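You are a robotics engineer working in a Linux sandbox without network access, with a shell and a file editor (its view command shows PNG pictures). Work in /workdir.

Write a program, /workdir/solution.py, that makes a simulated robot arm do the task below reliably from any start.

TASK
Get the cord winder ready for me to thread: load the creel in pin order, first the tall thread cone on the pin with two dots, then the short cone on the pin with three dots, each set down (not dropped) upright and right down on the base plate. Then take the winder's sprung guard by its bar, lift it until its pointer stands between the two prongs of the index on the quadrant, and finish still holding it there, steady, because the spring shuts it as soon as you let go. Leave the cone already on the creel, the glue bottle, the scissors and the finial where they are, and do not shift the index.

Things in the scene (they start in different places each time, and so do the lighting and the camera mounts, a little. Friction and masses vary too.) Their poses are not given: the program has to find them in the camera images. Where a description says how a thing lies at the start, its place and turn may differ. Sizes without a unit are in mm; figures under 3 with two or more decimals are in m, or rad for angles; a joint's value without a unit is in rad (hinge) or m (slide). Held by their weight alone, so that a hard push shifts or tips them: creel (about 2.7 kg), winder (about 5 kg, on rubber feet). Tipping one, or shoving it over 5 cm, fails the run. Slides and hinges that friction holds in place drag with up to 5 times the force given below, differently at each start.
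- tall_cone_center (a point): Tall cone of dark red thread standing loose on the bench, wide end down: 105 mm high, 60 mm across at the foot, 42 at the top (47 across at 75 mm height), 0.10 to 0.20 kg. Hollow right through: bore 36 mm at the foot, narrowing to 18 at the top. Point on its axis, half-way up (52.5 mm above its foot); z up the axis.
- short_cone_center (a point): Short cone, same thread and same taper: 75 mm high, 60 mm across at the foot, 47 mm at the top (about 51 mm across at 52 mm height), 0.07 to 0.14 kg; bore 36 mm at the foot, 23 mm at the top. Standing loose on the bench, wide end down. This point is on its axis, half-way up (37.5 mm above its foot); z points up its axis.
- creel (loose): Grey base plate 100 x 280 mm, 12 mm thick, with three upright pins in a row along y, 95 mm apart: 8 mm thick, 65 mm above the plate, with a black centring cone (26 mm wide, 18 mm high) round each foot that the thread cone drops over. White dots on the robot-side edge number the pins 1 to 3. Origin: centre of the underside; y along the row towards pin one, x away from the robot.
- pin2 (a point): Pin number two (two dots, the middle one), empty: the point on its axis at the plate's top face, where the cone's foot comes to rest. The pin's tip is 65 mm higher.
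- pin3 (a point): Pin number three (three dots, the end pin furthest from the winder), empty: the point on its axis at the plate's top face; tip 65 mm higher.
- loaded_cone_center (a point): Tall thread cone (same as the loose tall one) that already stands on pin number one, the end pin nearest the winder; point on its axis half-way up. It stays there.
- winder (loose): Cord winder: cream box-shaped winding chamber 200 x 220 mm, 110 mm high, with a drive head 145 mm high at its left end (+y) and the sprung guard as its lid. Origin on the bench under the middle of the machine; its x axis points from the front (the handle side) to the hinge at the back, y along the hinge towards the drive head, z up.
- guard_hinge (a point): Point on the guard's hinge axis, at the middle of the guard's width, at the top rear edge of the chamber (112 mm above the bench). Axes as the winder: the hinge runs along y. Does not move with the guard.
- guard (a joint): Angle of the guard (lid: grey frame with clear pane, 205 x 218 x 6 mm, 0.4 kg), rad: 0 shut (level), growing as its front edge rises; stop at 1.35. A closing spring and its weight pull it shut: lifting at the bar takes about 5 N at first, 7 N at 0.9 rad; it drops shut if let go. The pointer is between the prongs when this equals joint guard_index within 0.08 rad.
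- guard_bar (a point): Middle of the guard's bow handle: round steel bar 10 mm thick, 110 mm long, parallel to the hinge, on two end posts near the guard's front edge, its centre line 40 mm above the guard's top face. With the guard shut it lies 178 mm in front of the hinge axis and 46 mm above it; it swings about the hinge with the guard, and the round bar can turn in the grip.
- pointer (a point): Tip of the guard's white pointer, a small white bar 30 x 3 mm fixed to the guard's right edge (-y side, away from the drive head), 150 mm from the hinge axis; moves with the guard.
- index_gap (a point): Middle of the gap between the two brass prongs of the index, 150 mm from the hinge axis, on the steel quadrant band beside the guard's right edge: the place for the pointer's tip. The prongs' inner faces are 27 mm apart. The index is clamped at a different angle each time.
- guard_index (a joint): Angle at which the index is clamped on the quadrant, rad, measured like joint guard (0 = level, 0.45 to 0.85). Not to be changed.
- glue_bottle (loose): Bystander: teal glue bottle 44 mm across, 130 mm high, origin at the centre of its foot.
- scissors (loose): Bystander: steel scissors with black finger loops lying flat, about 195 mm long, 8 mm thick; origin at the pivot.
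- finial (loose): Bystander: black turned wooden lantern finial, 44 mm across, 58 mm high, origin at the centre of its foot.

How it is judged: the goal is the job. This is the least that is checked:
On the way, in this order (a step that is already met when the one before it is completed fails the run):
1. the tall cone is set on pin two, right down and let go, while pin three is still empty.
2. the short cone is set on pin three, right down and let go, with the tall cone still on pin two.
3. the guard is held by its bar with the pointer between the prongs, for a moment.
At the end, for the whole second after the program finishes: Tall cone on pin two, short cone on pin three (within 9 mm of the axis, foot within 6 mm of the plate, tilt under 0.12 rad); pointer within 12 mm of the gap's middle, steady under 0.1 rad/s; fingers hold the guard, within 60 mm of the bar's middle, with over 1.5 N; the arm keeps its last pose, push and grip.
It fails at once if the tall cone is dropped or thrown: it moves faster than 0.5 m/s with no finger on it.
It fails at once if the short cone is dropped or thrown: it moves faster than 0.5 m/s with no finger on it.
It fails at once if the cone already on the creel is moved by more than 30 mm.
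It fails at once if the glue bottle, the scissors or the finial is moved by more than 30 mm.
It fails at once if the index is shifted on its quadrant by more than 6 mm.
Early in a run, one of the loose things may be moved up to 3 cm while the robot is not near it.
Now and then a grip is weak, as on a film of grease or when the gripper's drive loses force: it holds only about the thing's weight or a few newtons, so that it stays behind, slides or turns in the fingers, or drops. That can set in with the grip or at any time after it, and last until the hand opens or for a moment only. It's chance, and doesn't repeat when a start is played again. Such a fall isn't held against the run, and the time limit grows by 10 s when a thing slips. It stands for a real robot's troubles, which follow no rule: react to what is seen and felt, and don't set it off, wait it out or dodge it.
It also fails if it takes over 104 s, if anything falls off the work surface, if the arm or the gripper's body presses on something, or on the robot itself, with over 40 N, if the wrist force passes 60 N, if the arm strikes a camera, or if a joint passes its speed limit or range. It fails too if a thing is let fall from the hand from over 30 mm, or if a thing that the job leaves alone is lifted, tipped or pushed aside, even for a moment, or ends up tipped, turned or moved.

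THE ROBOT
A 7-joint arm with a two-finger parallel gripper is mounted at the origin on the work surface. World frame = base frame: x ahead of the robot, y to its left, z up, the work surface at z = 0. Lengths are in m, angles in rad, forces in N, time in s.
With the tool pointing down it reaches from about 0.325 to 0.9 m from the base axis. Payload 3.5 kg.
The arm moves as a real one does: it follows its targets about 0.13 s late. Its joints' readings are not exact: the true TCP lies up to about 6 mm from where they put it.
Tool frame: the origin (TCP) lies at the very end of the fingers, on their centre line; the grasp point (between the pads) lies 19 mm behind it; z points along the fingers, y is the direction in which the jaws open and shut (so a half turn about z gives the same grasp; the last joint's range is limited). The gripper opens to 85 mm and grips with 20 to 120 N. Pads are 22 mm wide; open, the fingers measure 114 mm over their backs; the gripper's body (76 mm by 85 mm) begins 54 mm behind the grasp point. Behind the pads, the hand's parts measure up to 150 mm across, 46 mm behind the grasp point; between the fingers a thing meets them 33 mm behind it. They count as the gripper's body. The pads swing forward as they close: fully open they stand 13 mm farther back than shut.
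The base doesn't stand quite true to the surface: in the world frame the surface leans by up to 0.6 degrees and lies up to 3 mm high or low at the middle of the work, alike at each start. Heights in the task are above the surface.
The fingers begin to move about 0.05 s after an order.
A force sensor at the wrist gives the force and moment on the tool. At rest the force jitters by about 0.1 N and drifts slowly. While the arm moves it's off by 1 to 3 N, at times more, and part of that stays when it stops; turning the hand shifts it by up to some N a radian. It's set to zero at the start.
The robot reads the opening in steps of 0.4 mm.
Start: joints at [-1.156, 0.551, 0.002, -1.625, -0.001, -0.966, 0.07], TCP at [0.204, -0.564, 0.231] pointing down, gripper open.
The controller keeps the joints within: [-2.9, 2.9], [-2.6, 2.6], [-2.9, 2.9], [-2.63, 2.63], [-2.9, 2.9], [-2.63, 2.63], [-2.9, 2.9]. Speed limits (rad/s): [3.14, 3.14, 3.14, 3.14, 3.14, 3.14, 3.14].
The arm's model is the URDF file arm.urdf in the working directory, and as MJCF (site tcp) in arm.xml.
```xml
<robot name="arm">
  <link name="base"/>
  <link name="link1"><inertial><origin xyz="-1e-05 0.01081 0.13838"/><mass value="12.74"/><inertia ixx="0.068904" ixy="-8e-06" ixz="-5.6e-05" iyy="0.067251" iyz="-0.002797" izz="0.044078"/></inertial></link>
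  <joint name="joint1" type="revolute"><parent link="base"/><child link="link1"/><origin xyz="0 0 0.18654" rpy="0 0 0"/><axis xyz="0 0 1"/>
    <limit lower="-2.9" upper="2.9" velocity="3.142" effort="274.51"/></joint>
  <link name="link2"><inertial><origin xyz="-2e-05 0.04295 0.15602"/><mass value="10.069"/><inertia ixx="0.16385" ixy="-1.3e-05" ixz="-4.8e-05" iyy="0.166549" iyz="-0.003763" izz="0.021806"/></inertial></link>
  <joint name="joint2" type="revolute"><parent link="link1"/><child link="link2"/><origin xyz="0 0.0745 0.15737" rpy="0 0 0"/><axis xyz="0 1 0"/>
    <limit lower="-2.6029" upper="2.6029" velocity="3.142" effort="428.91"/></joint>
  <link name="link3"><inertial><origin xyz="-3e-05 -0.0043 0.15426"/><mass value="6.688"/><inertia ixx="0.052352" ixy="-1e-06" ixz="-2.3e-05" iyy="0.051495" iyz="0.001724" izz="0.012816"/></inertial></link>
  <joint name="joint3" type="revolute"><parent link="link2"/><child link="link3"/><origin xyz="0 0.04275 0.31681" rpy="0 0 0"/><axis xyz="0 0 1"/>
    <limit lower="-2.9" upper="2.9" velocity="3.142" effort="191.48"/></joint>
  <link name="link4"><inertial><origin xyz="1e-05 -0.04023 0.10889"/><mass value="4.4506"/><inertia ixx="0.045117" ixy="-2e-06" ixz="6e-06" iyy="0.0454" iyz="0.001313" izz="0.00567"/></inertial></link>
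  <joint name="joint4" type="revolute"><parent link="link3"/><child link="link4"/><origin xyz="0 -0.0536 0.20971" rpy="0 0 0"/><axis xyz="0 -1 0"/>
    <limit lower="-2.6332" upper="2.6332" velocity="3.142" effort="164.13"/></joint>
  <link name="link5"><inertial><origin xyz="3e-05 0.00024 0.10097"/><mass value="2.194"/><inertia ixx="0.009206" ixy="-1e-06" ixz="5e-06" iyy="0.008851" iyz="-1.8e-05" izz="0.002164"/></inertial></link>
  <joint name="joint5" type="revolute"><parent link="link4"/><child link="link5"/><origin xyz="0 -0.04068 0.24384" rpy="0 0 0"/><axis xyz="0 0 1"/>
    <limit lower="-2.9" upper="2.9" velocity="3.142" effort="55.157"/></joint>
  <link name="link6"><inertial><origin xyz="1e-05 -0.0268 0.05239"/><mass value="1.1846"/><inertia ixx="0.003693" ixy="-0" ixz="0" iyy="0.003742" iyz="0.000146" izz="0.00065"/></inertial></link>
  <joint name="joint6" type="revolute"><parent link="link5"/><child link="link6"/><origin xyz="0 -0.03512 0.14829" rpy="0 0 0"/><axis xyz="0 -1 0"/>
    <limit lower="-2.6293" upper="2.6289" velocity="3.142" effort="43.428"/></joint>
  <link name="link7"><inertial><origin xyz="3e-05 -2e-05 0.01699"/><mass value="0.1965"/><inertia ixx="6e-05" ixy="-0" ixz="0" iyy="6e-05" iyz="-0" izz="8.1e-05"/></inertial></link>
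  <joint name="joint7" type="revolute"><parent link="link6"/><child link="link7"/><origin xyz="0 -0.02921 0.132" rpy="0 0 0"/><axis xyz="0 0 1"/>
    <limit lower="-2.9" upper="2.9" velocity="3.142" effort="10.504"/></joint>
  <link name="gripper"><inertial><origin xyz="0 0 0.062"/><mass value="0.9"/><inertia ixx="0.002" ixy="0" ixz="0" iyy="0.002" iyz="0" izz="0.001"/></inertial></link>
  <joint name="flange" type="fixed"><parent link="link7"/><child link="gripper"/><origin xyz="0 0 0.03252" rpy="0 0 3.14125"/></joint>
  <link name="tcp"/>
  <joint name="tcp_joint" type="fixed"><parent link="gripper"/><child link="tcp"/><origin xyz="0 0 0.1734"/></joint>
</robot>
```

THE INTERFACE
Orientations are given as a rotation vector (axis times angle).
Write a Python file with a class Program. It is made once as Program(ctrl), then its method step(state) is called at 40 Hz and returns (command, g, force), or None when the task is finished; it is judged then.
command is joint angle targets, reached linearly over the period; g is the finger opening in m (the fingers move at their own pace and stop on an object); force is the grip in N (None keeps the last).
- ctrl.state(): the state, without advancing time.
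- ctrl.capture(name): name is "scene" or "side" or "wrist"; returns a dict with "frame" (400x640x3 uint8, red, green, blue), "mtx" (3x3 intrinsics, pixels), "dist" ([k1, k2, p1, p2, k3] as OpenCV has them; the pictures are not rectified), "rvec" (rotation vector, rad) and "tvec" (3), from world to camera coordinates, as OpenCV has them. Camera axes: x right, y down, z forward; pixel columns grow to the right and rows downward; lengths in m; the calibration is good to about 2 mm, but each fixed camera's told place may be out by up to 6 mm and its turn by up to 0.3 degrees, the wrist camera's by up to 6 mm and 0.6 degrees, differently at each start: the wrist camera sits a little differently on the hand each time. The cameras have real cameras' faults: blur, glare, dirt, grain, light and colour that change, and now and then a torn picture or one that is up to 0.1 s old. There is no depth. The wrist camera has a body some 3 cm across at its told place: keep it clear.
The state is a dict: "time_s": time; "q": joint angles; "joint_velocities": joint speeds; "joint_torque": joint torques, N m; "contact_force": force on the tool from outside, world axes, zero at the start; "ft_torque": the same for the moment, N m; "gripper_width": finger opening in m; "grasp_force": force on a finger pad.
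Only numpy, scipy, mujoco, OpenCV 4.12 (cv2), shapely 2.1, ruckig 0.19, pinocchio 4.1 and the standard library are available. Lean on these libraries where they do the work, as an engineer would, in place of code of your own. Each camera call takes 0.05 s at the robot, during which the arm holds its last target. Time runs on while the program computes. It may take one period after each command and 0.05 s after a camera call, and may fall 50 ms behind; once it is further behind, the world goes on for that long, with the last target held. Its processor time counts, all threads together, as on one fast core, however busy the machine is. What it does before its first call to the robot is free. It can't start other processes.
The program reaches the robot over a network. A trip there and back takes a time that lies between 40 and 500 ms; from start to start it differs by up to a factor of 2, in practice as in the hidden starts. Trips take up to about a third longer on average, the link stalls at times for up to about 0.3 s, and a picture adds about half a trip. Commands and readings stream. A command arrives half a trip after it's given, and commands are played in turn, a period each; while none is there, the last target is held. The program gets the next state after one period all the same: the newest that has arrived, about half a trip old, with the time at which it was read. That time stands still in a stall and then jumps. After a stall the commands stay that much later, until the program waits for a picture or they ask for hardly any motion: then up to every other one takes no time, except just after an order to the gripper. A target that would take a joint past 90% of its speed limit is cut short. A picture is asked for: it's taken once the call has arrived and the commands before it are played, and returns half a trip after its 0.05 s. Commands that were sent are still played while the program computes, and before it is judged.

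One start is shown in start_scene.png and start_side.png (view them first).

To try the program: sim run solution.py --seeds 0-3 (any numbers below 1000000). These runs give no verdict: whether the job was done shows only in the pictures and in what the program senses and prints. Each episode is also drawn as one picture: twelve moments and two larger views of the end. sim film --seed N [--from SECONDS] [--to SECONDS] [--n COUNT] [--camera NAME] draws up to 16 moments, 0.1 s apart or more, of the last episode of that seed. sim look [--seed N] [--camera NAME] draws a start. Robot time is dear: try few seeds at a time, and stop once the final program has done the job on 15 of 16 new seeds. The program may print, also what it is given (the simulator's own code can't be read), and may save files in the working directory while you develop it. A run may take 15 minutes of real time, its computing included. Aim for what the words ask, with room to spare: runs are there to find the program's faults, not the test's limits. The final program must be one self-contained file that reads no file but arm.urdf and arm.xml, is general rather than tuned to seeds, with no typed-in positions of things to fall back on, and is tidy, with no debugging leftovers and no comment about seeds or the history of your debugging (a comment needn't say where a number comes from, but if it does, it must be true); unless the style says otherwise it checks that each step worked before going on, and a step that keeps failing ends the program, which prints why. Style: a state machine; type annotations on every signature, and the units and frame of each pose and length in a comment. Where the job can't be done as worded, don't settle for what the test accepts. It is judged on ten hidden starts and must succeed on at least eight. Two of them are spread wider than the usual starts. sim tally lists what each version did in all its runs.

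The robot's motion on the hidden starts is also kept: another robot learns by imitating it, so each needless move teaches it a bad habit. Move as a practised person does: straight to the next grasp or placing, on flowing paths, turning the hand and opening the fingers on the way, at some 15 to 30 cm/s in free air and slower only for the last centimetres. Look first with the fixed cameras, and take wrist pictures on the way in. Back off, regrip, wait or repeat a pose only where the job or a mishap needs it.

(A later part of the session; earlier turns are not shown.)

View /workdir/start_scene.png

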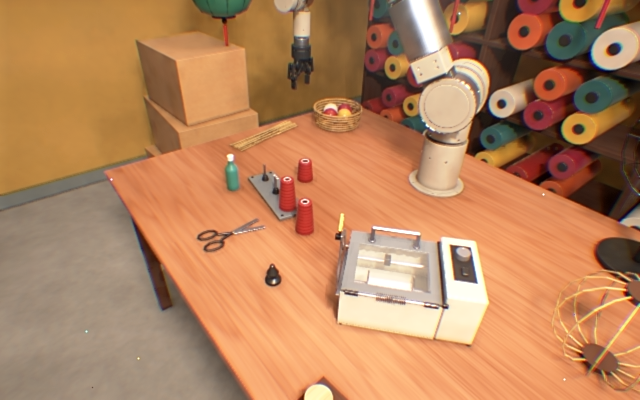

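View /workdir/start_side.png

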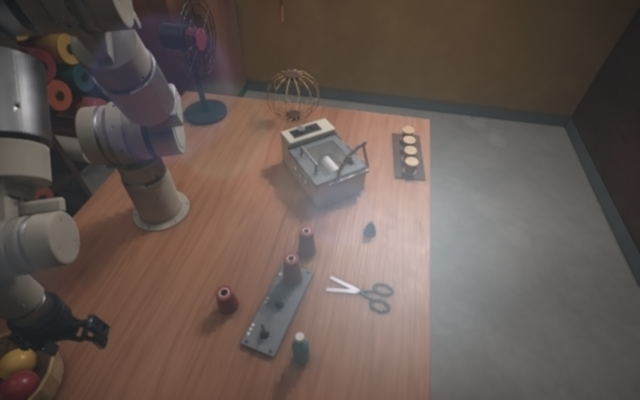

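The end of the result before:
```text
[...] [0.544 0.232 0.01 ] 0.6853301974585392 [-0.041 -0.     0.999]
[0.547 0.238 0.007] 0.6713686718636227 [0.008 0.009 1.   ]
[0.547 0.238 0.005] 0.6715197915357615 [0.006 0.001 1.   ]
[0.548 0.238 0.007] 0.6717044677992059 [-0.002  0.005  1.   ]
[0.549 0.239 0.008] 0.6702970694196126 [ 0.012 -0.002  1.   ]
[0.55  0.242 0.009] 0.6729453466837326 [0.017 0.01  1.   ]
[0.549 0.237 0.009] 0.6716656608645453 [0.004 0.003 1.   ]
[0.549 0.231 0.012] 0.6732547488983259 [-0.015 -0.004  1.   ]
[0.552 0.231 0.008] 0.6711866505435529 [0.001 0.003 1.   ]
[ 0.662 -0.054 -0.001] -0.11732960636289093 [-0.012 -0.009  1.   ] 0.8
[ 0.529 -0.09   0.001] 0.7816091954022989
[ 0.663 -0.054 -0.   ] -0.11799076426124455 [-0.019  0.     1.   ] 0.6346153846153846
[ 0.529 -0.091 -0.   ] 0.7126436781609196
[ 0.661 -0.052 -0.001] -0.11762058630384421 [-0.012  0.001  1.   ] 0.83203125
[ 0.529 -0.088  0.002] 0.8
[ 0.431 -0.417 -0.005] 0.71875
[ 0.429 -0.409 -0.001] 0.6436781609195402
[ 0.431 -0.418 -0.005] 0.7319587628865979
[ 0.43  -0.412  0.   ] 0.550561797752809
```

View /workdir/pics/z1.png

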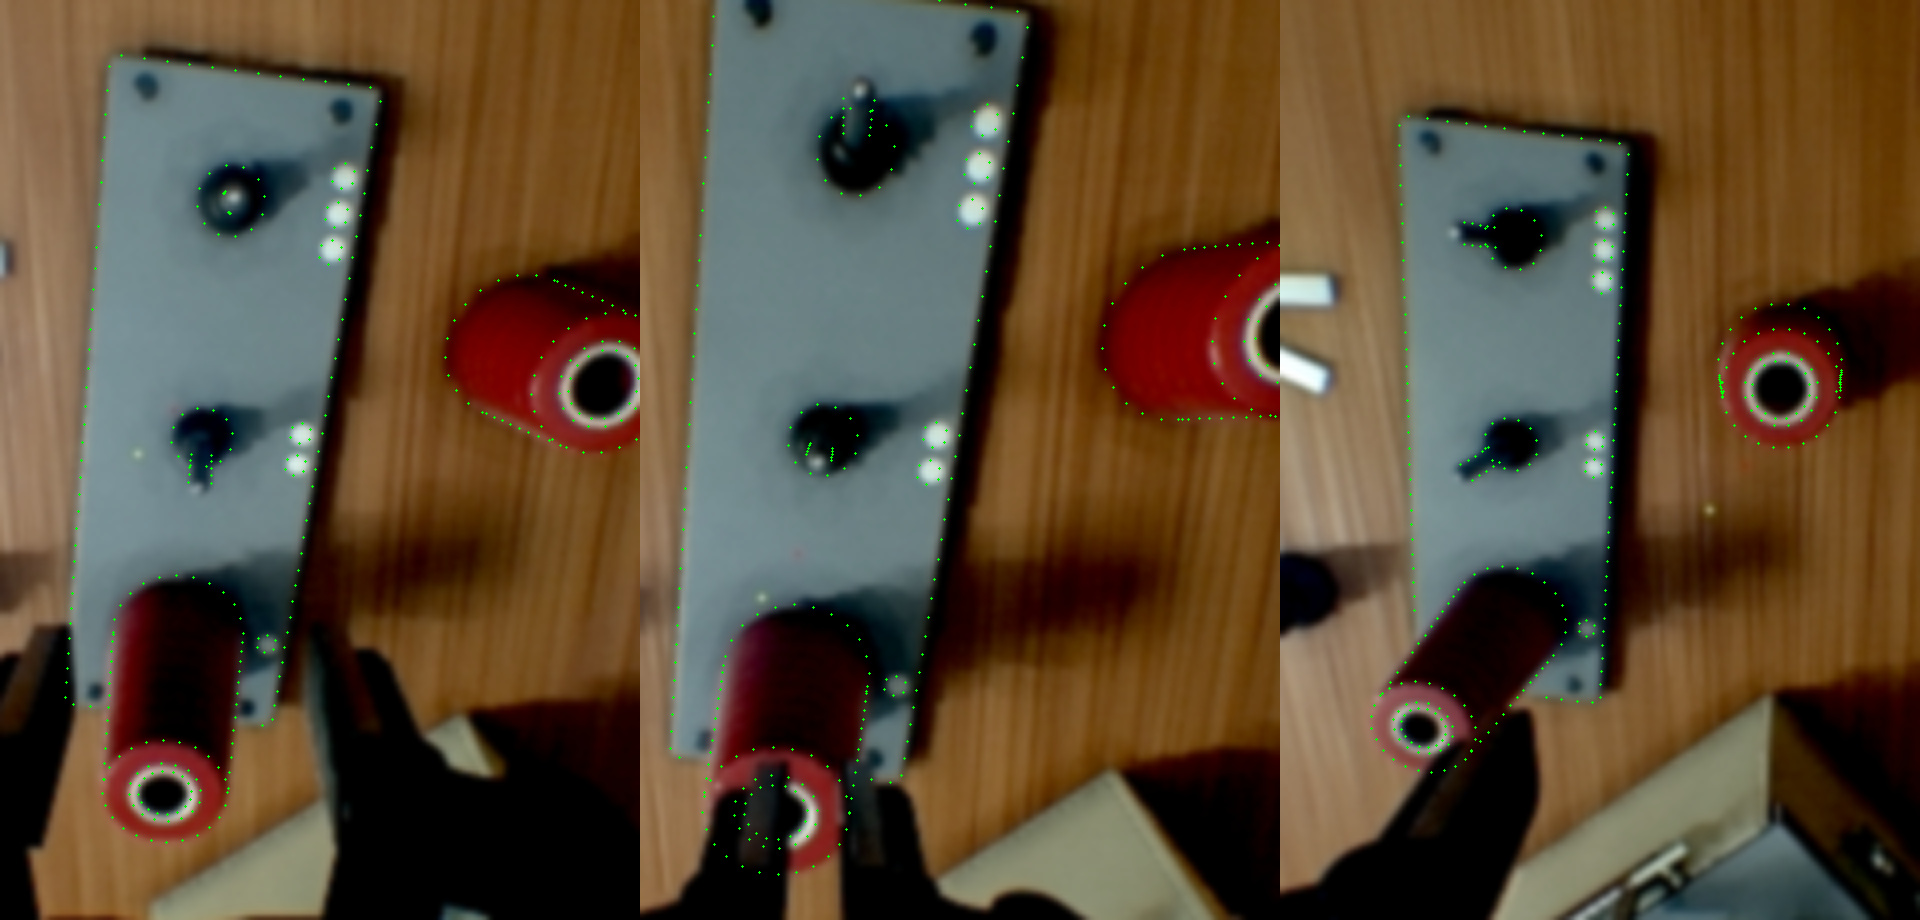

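```bash
cd /workdir; python - <<'E'
s=open('dev/p1.py').read()
a=s.index('WINDER_PARTS = dict(');b=s.index('def winder_edges')
s=s[:a]+'''GUARD = np.concatenate([
    rectangle(-107, 98, -109, 109, 118),       # frame
    rectangle(-61, 72, -84, 83, 118)])         # pane
POINTER = rectangle(-65, -35, -124.5, -121.5, 113.5, step=3)
HOUSING = np.concatenate([
    rectangle(-98, 99, 111, 193, 144),         # top of the drive head
    rectangle(-70, 49, 128.5, 177.5, 146),     # its black panel
    rectangle(-99, 99, -109, 193, 5),          # foot
    *(polyline((x, y, 5), (x, y, 110)) for x in (-99, 99) for y in (-109, 193))])


'''+s[b:]
s=s.replace('''    edges = np.concatenate([WINDER, flanks(bar - (0, 50, 0), bar + (0, 50, 0), 5, 5, eye, 5)])''','''    edges = np.concatenate([GUARD, POINTER[::2], HOUSING,
                            flanks(bar - (0, 50, 0), bar + (0, 50, 0), 5, 5, eye, 5)])''')
a=s.index('def index_edges');b=s.index('def pad_edges')
s=s[:a]+'''def index_edges(eye: Array) -> Array:
    """The two prongs, in the frame swung(index angle)."""
    x0, x1, y0, y1 = -165, -128, -134.5, -128
    heights = ((13.5, 17), (-17, -13.5))
    edges = np.concatenate(
        [rectangle(x0, x1, y0, y1, z, step=3) for pair in heights for z in pair])
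    cores = [((x0 + 0.1, y0 + 0.1, z0 + 0.1), (x1 - 0.1, y1 - 0.1, z1 - 0.1)) for z0, z1 in heights]
    return edges[unhidden(edges, eye, cores)]


def guard_edges(eye: Array) -> Array:
    """The guard's frame and pointer, in the frame swung(guard angle)."""
    return placed(np.concatenate([GUARD, POINTER]), swung(0.0).inverse())


def bottle_edges(eye: Array) -> Array:
    """The glue bottle. Frame: centre of the foot, z up."""
    rim = circle((0, 0, 0), 22, 24)
    return np.concatenate([
        rim[unit(rim[:, 0]) @ unit(eye) > 0], circle((0, 0, 130), 10, 16),
        flanks((0, 0, 0), (0, 0, 80), 22, 22, eye, 5), flanks((0, 0, 112), (0, 0, 130), 10, 10, eye, 5)])


'''+s[b:]
s=s.replace("    return inside - 0.7 * outside","    return inside - 0.7 * np.maximum(outside, 0)")
a=s.index('def find_cones')
s=s[:a]+'''def find_blobs(views: Sequence[View], tints: Sequence[Array], height: float, radius: float,
               count: int, spots: Array = WORK_AREA) -> list[Array]:
    """Feet (m) of the upright things of this size (m) that stand out most in both cameras."""
    each = [blob_scores(v, t, spots, height, radius) for v, t in zip(views, tints)]
    return [spots[i] for i in peaks_of(spots, np.sum(each, 0) + 2 * np.min(each, 0), count, 0.06)]


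def find_creel(views: Sequence[View], cones: Sequence[Array]) -> tuple[Pose, float, int]:
    """The creel's pose, its fit, and which of cones (feet, m) stands on pin one."""
    shifts = grid(span(0.016, 0.004), span(0.016, 0.004), [0.0])
    trials = []
    for (i, foot), yaw in itertools.product(enumerate(cones), span(1.5, 0.075)):
        pose = Pose.level(foot - turn(UP * yaw) @ PINS[1] * (1, 1, 0), yaw)
        score = sum(v.support(placed(PLATE[::2], pose), shifts, 2.0) for v in views)
        trials.append((score.max(), Pose(pose.p + shifts[score.argmax()], pose.r), i))
    trials.sort(key=lambda t: -t[0])
    return max(((*agreed(views, creel_edges, pose), i) for _, pose, i in trials[:3]),
               key=lambda f: f[1])


def cone_evidence(views: Sequence[View], cone: Cone, foot: Array) -> tuple[Pose, float]:
    """Where near foot (m) the fixed cameras put this cone, and how well it suits them."""
    shifts = grid(span(0.024, 0.003), span(0.024, 0.003), [0.0])
    pose = Pose.level(foot)
    side = round(np.sqrt(len(shifts)))
    maps = [v.support(placed(v.edges_seen(cone.edges, pose), pose), shifts, 0.7) for v in views]
    # Each camera may be out by a step or two.
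    slack = sum(cv2.dilate(m.reshape(side, side), np.ones((3, 3))).ravel() for m in maps)
    score = slack + 0.2 * sum(maps)
    return Pose.level(foot + shifts[score.argmax()]), float(score.max())


@dataclass
class Scene:
    """What the program believes: each thing's own frame in the world frame."""
    cones: dict[Cone, Pose]
    creel: Pose
    winder: Pose
    bottle: Pose
    finial: Pose


def survey(views: Sequence[View]) -> Scene | None:
    """Find everything in the fixed cameras' pictures; None if they are not clear."""
    tints = [v.redness() for v in views]
    feet = find_blobs(views, tints, 0.095, 0.026, 3)
    creel, creel_fit, loaded = find_creel(views, feet)
    winder, winder_fit = find_winder(views)
    del feet[loaded]
    options = [[cone_evidence(views, cone, foot) for cone, foot in zip((TALL, SHORT), order)]
               for order in (feet, feet[::-1])]
    (tall, tall_fit), (short, short_fit) = max(options, key=lambda o: o[0][1] + o[1][1])
    print("survey", creel_fit, winder_fit, [[round(s, 2) for _, s in o] for o in options])  # DEV
    if min(creel_fit, winder_fit) < 0.35 or min(tall_fit, short_fit) < 0.15:
        return None
    bottle = find_blobs(views, [-t for t in tints], 0.1, 0.02, 1)[0]
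    taken = shapely.union_all(
        [shapely.Polygon(creel.to_parent(PLATE[:96, 0])).convex_hull,
         shapely.MultiPoint(winder.to_parent(HOUSING[:, 0])).convex_hull,
         shapely.MultiPoint([tall.p, short.p, bottle]).buffer(0.02)]).buffer(0.025)
    free = WORK_AREA[~shapely.contains_xy(taken, WORK_AREA[:, :2])]
    finial = find_blobs(views, [v.darkness() for v in views], 0.045, 0.018, 1, free)[0]
    return Scene({TALL: tall, SHORT: short}, creel, winder, Pose.level(bottle), Pose.level(finial))
'''
s=s.replace('''

def told_camera''','''
    def darkness(self) -> Array:
        """How much darker than its surroundings each pixel is: 0 the same, 1 black."""
        red = self.rgb[..., 0]
        return 1 - red / (cv2.blur(red, (41, 41)) + 1)


def told_camera''')
open('dev/p1.py','w').write(s)
E
cat > dev/t4.py <<'E'
from t1 import *
ims=[]
for i,d in enumerate(D):
  for k in '01':
    t=time.time();V=[View(d['scene'+k]),View(d['side'+k])];S=survey(V)
    print(i,round(time.time()-t,2),S.cones[TALL].p,S.cones[SHORT].p,S.creel.p,round(S.creel.yaw,2),S.bottle.p,S.finial.p)
    if k=='0':
      fin=lambda e:np.concatenate([circle((0,0,0),22,16),circle((0,0,58),5,8)])
      ims.append(draw(V[0],[(TALL.edges,S.cones[TALL]),(SHORT.edges,S.cones[SHORT]),(creel_edges,S.creel),(bottle_edges,S.bottle),(fin,S.finial)],S.creel.to_parent([0,-.03,.03]),160,180,3))
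cv2.imwrite('pics/z1.png',np.vstack([np.hstack(ims[i:i+4]) for i in (0,4,8)])[...,::-1])
E
export OMP_NUM_THREADS=1 OPENBLAS_NUM_THREADS=1; python dev/t4.py
```

View /workdir/pics/z1.png

```text
survey 0.7627398746978442 0.5710290827740492 [[1.02, 0.96], [0.52, 0.51]]
0 2.01 [0.512 0.039 0.   ] [ 0.383 -0.276  0.   ] [ 0.63  -0.181  0.   ] -0.03 [ 0.638 -0.468  0.   ] [0.83  0.054 0.   ]
survey 0.7410504332955125 0.5383942451966568 [[1.01, 0.98], [0.52, 0.51]]
0 1.93 [0.512 0.039 0.   ] [ 0.383 -0.276  0.   ] [ 0.631 -0.18   0.   ] -0.03 [ 0.638 -0.468  0.   ] [0.824 0.054 0.   ]
survey 0.7905982905982907 0.6424192567494189 [[0.99, 1.19], [0.59, 0.52]]
1 1.86 [ 0.434 -0.423  0.   ] [ 0.53 -0.09  0.  ] [ 0.665 -0.054  0.   ] -0.13 [ 0.626 -0.42   0.   ] [0.794 0.024 0.   ]
survey 0.7927350427350428 0.6416807845181469 [[0.99, 1.19], [0.6, 0.53]]
1 1.79 [ 0.434 -0.423  0.   ] [ 0.53 -0.09  0.  ] [ 0.665 -0.054  0.   ] -0.13 [ 0.626 -0.42   0.   ] [0.794 0.03  0.   ]
survey 0.7396871539313399 0.7407468440396293 [[1.01, 1.28], [0.53, 0.64]]
2 1.93 [ 0.473 -0.144  0.   ] [ 0.527 -0.066  0.   ] [ 0.616 -0.207  0.   ] -0.23 [ 0.674 -0.39   0.   ] [0.746 0.03  0.   ]
survey 0.7496712347729789 0.737378655321189 [[1.01, 1.28], [0.53, 0.64]]
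2 1.93 [ 0.473 -0.144  0.   ] [ 0.527 -0.066  0.   ] [ 0.617 -0.207  0.   ] -0.23 [ 0.674 -0.39   0.   ] [0.746 0.03  0.   ]
survey 0.768574456809751 0.6216517857142857 [[0.88, 0.68], [0.44, 0.48]]
3 1.91 [ 0.428 -0.174  0.   ] [ 0.365 -0.243  0.   ] [ 0.566 -0.254  0.   ] -0.19 [ 0.638 -0.432  0.   ] [ 0.782 -0.006  0.   ]
survey 0.7660307366189719 0.6183035714285714 [[0.87, 0.68], [0.45, 0.46]]
3 1.85 [ 0.428 -0.174  0.   ] [ 0.365 -0.243  0.   ] [ 0.566 -0.254  0.   ] -0.19 [ 0.638 -0.432  0.   ] [ 0.782 -0.006  0.   ]
survey 0.7732600732600732 0.6923132634831732 [[1.14, 1.14], [0.7, 0.58]]
4 1.95 [ 0.503 -0.048  0.   ] [ 0.539 -0.267  0.   ] [ 0.657 -0.128  0.   ] -0.2 [ 0.674 -0.444  0.   ] [0.794 0.    0.   ]
survey 0.7799950049950051 0.706448090941203 [[1.14, 1.14], [0.7, 0.57]]
4 1.98 [ 0.503 -0.048  0.   ] [ 0.539 -0.267  0.   ] [ 0.657 -0.128  0.   ] -0.2 [ 0.674 -0.444  0.   ] [0.794 0.    0.   ]
survey 0.7242233469854953 0.5535714285714286 [[0.83, 0.86], [0.71, 0.46]]
5 1.82 [ 0.41  -0.378  0.   ] [ 0.434 -0.168  0.   ] [ 0.527 -0.258  0.   ] -0.23 [ 0.614 -0.414  0.   ] [0.782 0.012 0.   ]
survey 0.7089585606209647 0.5714285714285714 [[0.8, 0.85], [0.68, 0.42]]
5 1.74 [ 0.41  -0.378  0.   ] [ 0.434 -0.168  0.   ] [ 0.527 -0.257  0.   ] -0.23 [ 0.614 -0.414  0.   ] [0.782 0.012 0.   ]
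survey 0.7600693298118191 0.5848214285714286 [[1.11, 1.11], [0.74, 0.62]]
6 1.78 [ 0.488 -0.039  0.   ] [ 0.548 -0.258  0.   ] [ 0.673 -0.055  0.   ] -0.14 [ 0.59  -0.432  0.   ] [0.824 0.024 0.   ]
survey 0.7748679432155827 0.5915178571428571 [[1.11, 1.1], [0.73, 0.62]]
6 1.85 [ 0.488 -0.039  0.   ] [ 0.548 -0.258  0.   ] [ 0.673 -0.055  0.   ] -0.14 [ 0.59  -0.432  0.   ] [0.824 0.024 0.   ]
survey 0.7786744925409635 0.6238839285714286 [[0.89, 1.05], [0.75, 0.44]]
7 1.78 [ 0.551 -0.357  0.   ] [ 0.572 -0.219  0.   ] [ 0.712 -0.03   0.   ] -0.15 [ 0.608 -0.486  0.   ] [ 0.818 -0.006  0.   ]
survey 0.7895155529579843 0.6316964285714286 [[0.9, 1.05], [0.74, 0.48]]
7 1.73 [ 0.551 -0.357  0.   ] [ 0.572 -0.219  0.   ] [ 0.712 -0.031  0.   ] -0.15 [ 0.608 -0.486  0.   ] [ 0.818 -0.006  0.   ]
survey 0.7988911617637509 0.6078444590923617 [[0.97, 1.15], [0.54, 0.64]]
8 1.88 [ 0.353 -0.291  0.   ] [ 0.428 -0.033  0.   ] [ 0.584 -0.046  0.   ] -0.0 [ 0.638 -0.396  0.   ] [0.788 0.    0.   ]
survey 0.792535229560361 0.5933230465004794 [[0.97, 1.15], [0.54, 0.63]]
8 1.94 [ 0.353 -0.291  0.   ] [ 0.428 -0.033  0.   ] [ 0.584 -0.046  0.   ] -0.0 [ 0.638 -0.396  0.   ] [0.788 0.    0.   ]
survey 0.787558876076011 0.6919642857142857 [[1.09, 1.15], [0.67, 0.55]]
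9 1.94 [ 0.455 -0.069  0.   ] [ 0.554 -0.234  0.   ] [ 0.652 -0.058  0.   ] 0.03 [ 0.674 -0.408  0.   ] [0.788 0.03  0.   ]
survey 0.7893323845258119 0.6941964285714286 [[1.08, 1.14], [0.67, 0.55]]
9 1.92 [ 0.455 -0.069  0.   ] [ 0.554 -0.234  0.   ] [ 0.651 -0.058  0.   ] 0.03 [ 0.674 -0.408  0.   ] [0.788 0.03  0.   ]
survey 0.8026717557251908 0.7105183331437455 [[0.95, 0.8], [0.55, 0.43]]
10 1.85 [ 0.491 -0.228  0.   ] [ 0.488 -0.06   0.   ] [ 0.68  -0.103  0.   ] 0.0 [ 0.65  -0.414  0.   ] [0.806 0.066 0.   ]
survey 0.7977904467420363 0.7177822556619053 [[0.96, 0.8], [0.55, 0.45]]
10 1.84 [ 0.491 -0.228  0.   ] [ 0.488 -0.06   0.   ] [ 0.68  -0.103  0.   ] 0.0 [ 0.65 -0.42  0.  ] [0.806 0.066 0.   ]
survey 0.7131290483308421 0.6850906202379794 [[0.96, 0.78], [0.51, 0.45]]
11 1.88 [ 0.338 -0.342  0.   ] [0.434 0.015 0.   ] [ 0.478 -0.217  0.   ] -0.21 [ 0.638 -0.468  0.   ] [0.842 0.    0.   ]
survey 0.7086447433981067 0.706432577894498 [[0.96, 0.78], [0.52, 0.45]]
11 1.84 [ 0.338 -0.342  0.   ] [0.434 0.015 0.   ] [ 0.478 -0.217  0.   ] -0.21 [ 0.638 -0.468  0.   ] [0.842 0.    0.   ]
```

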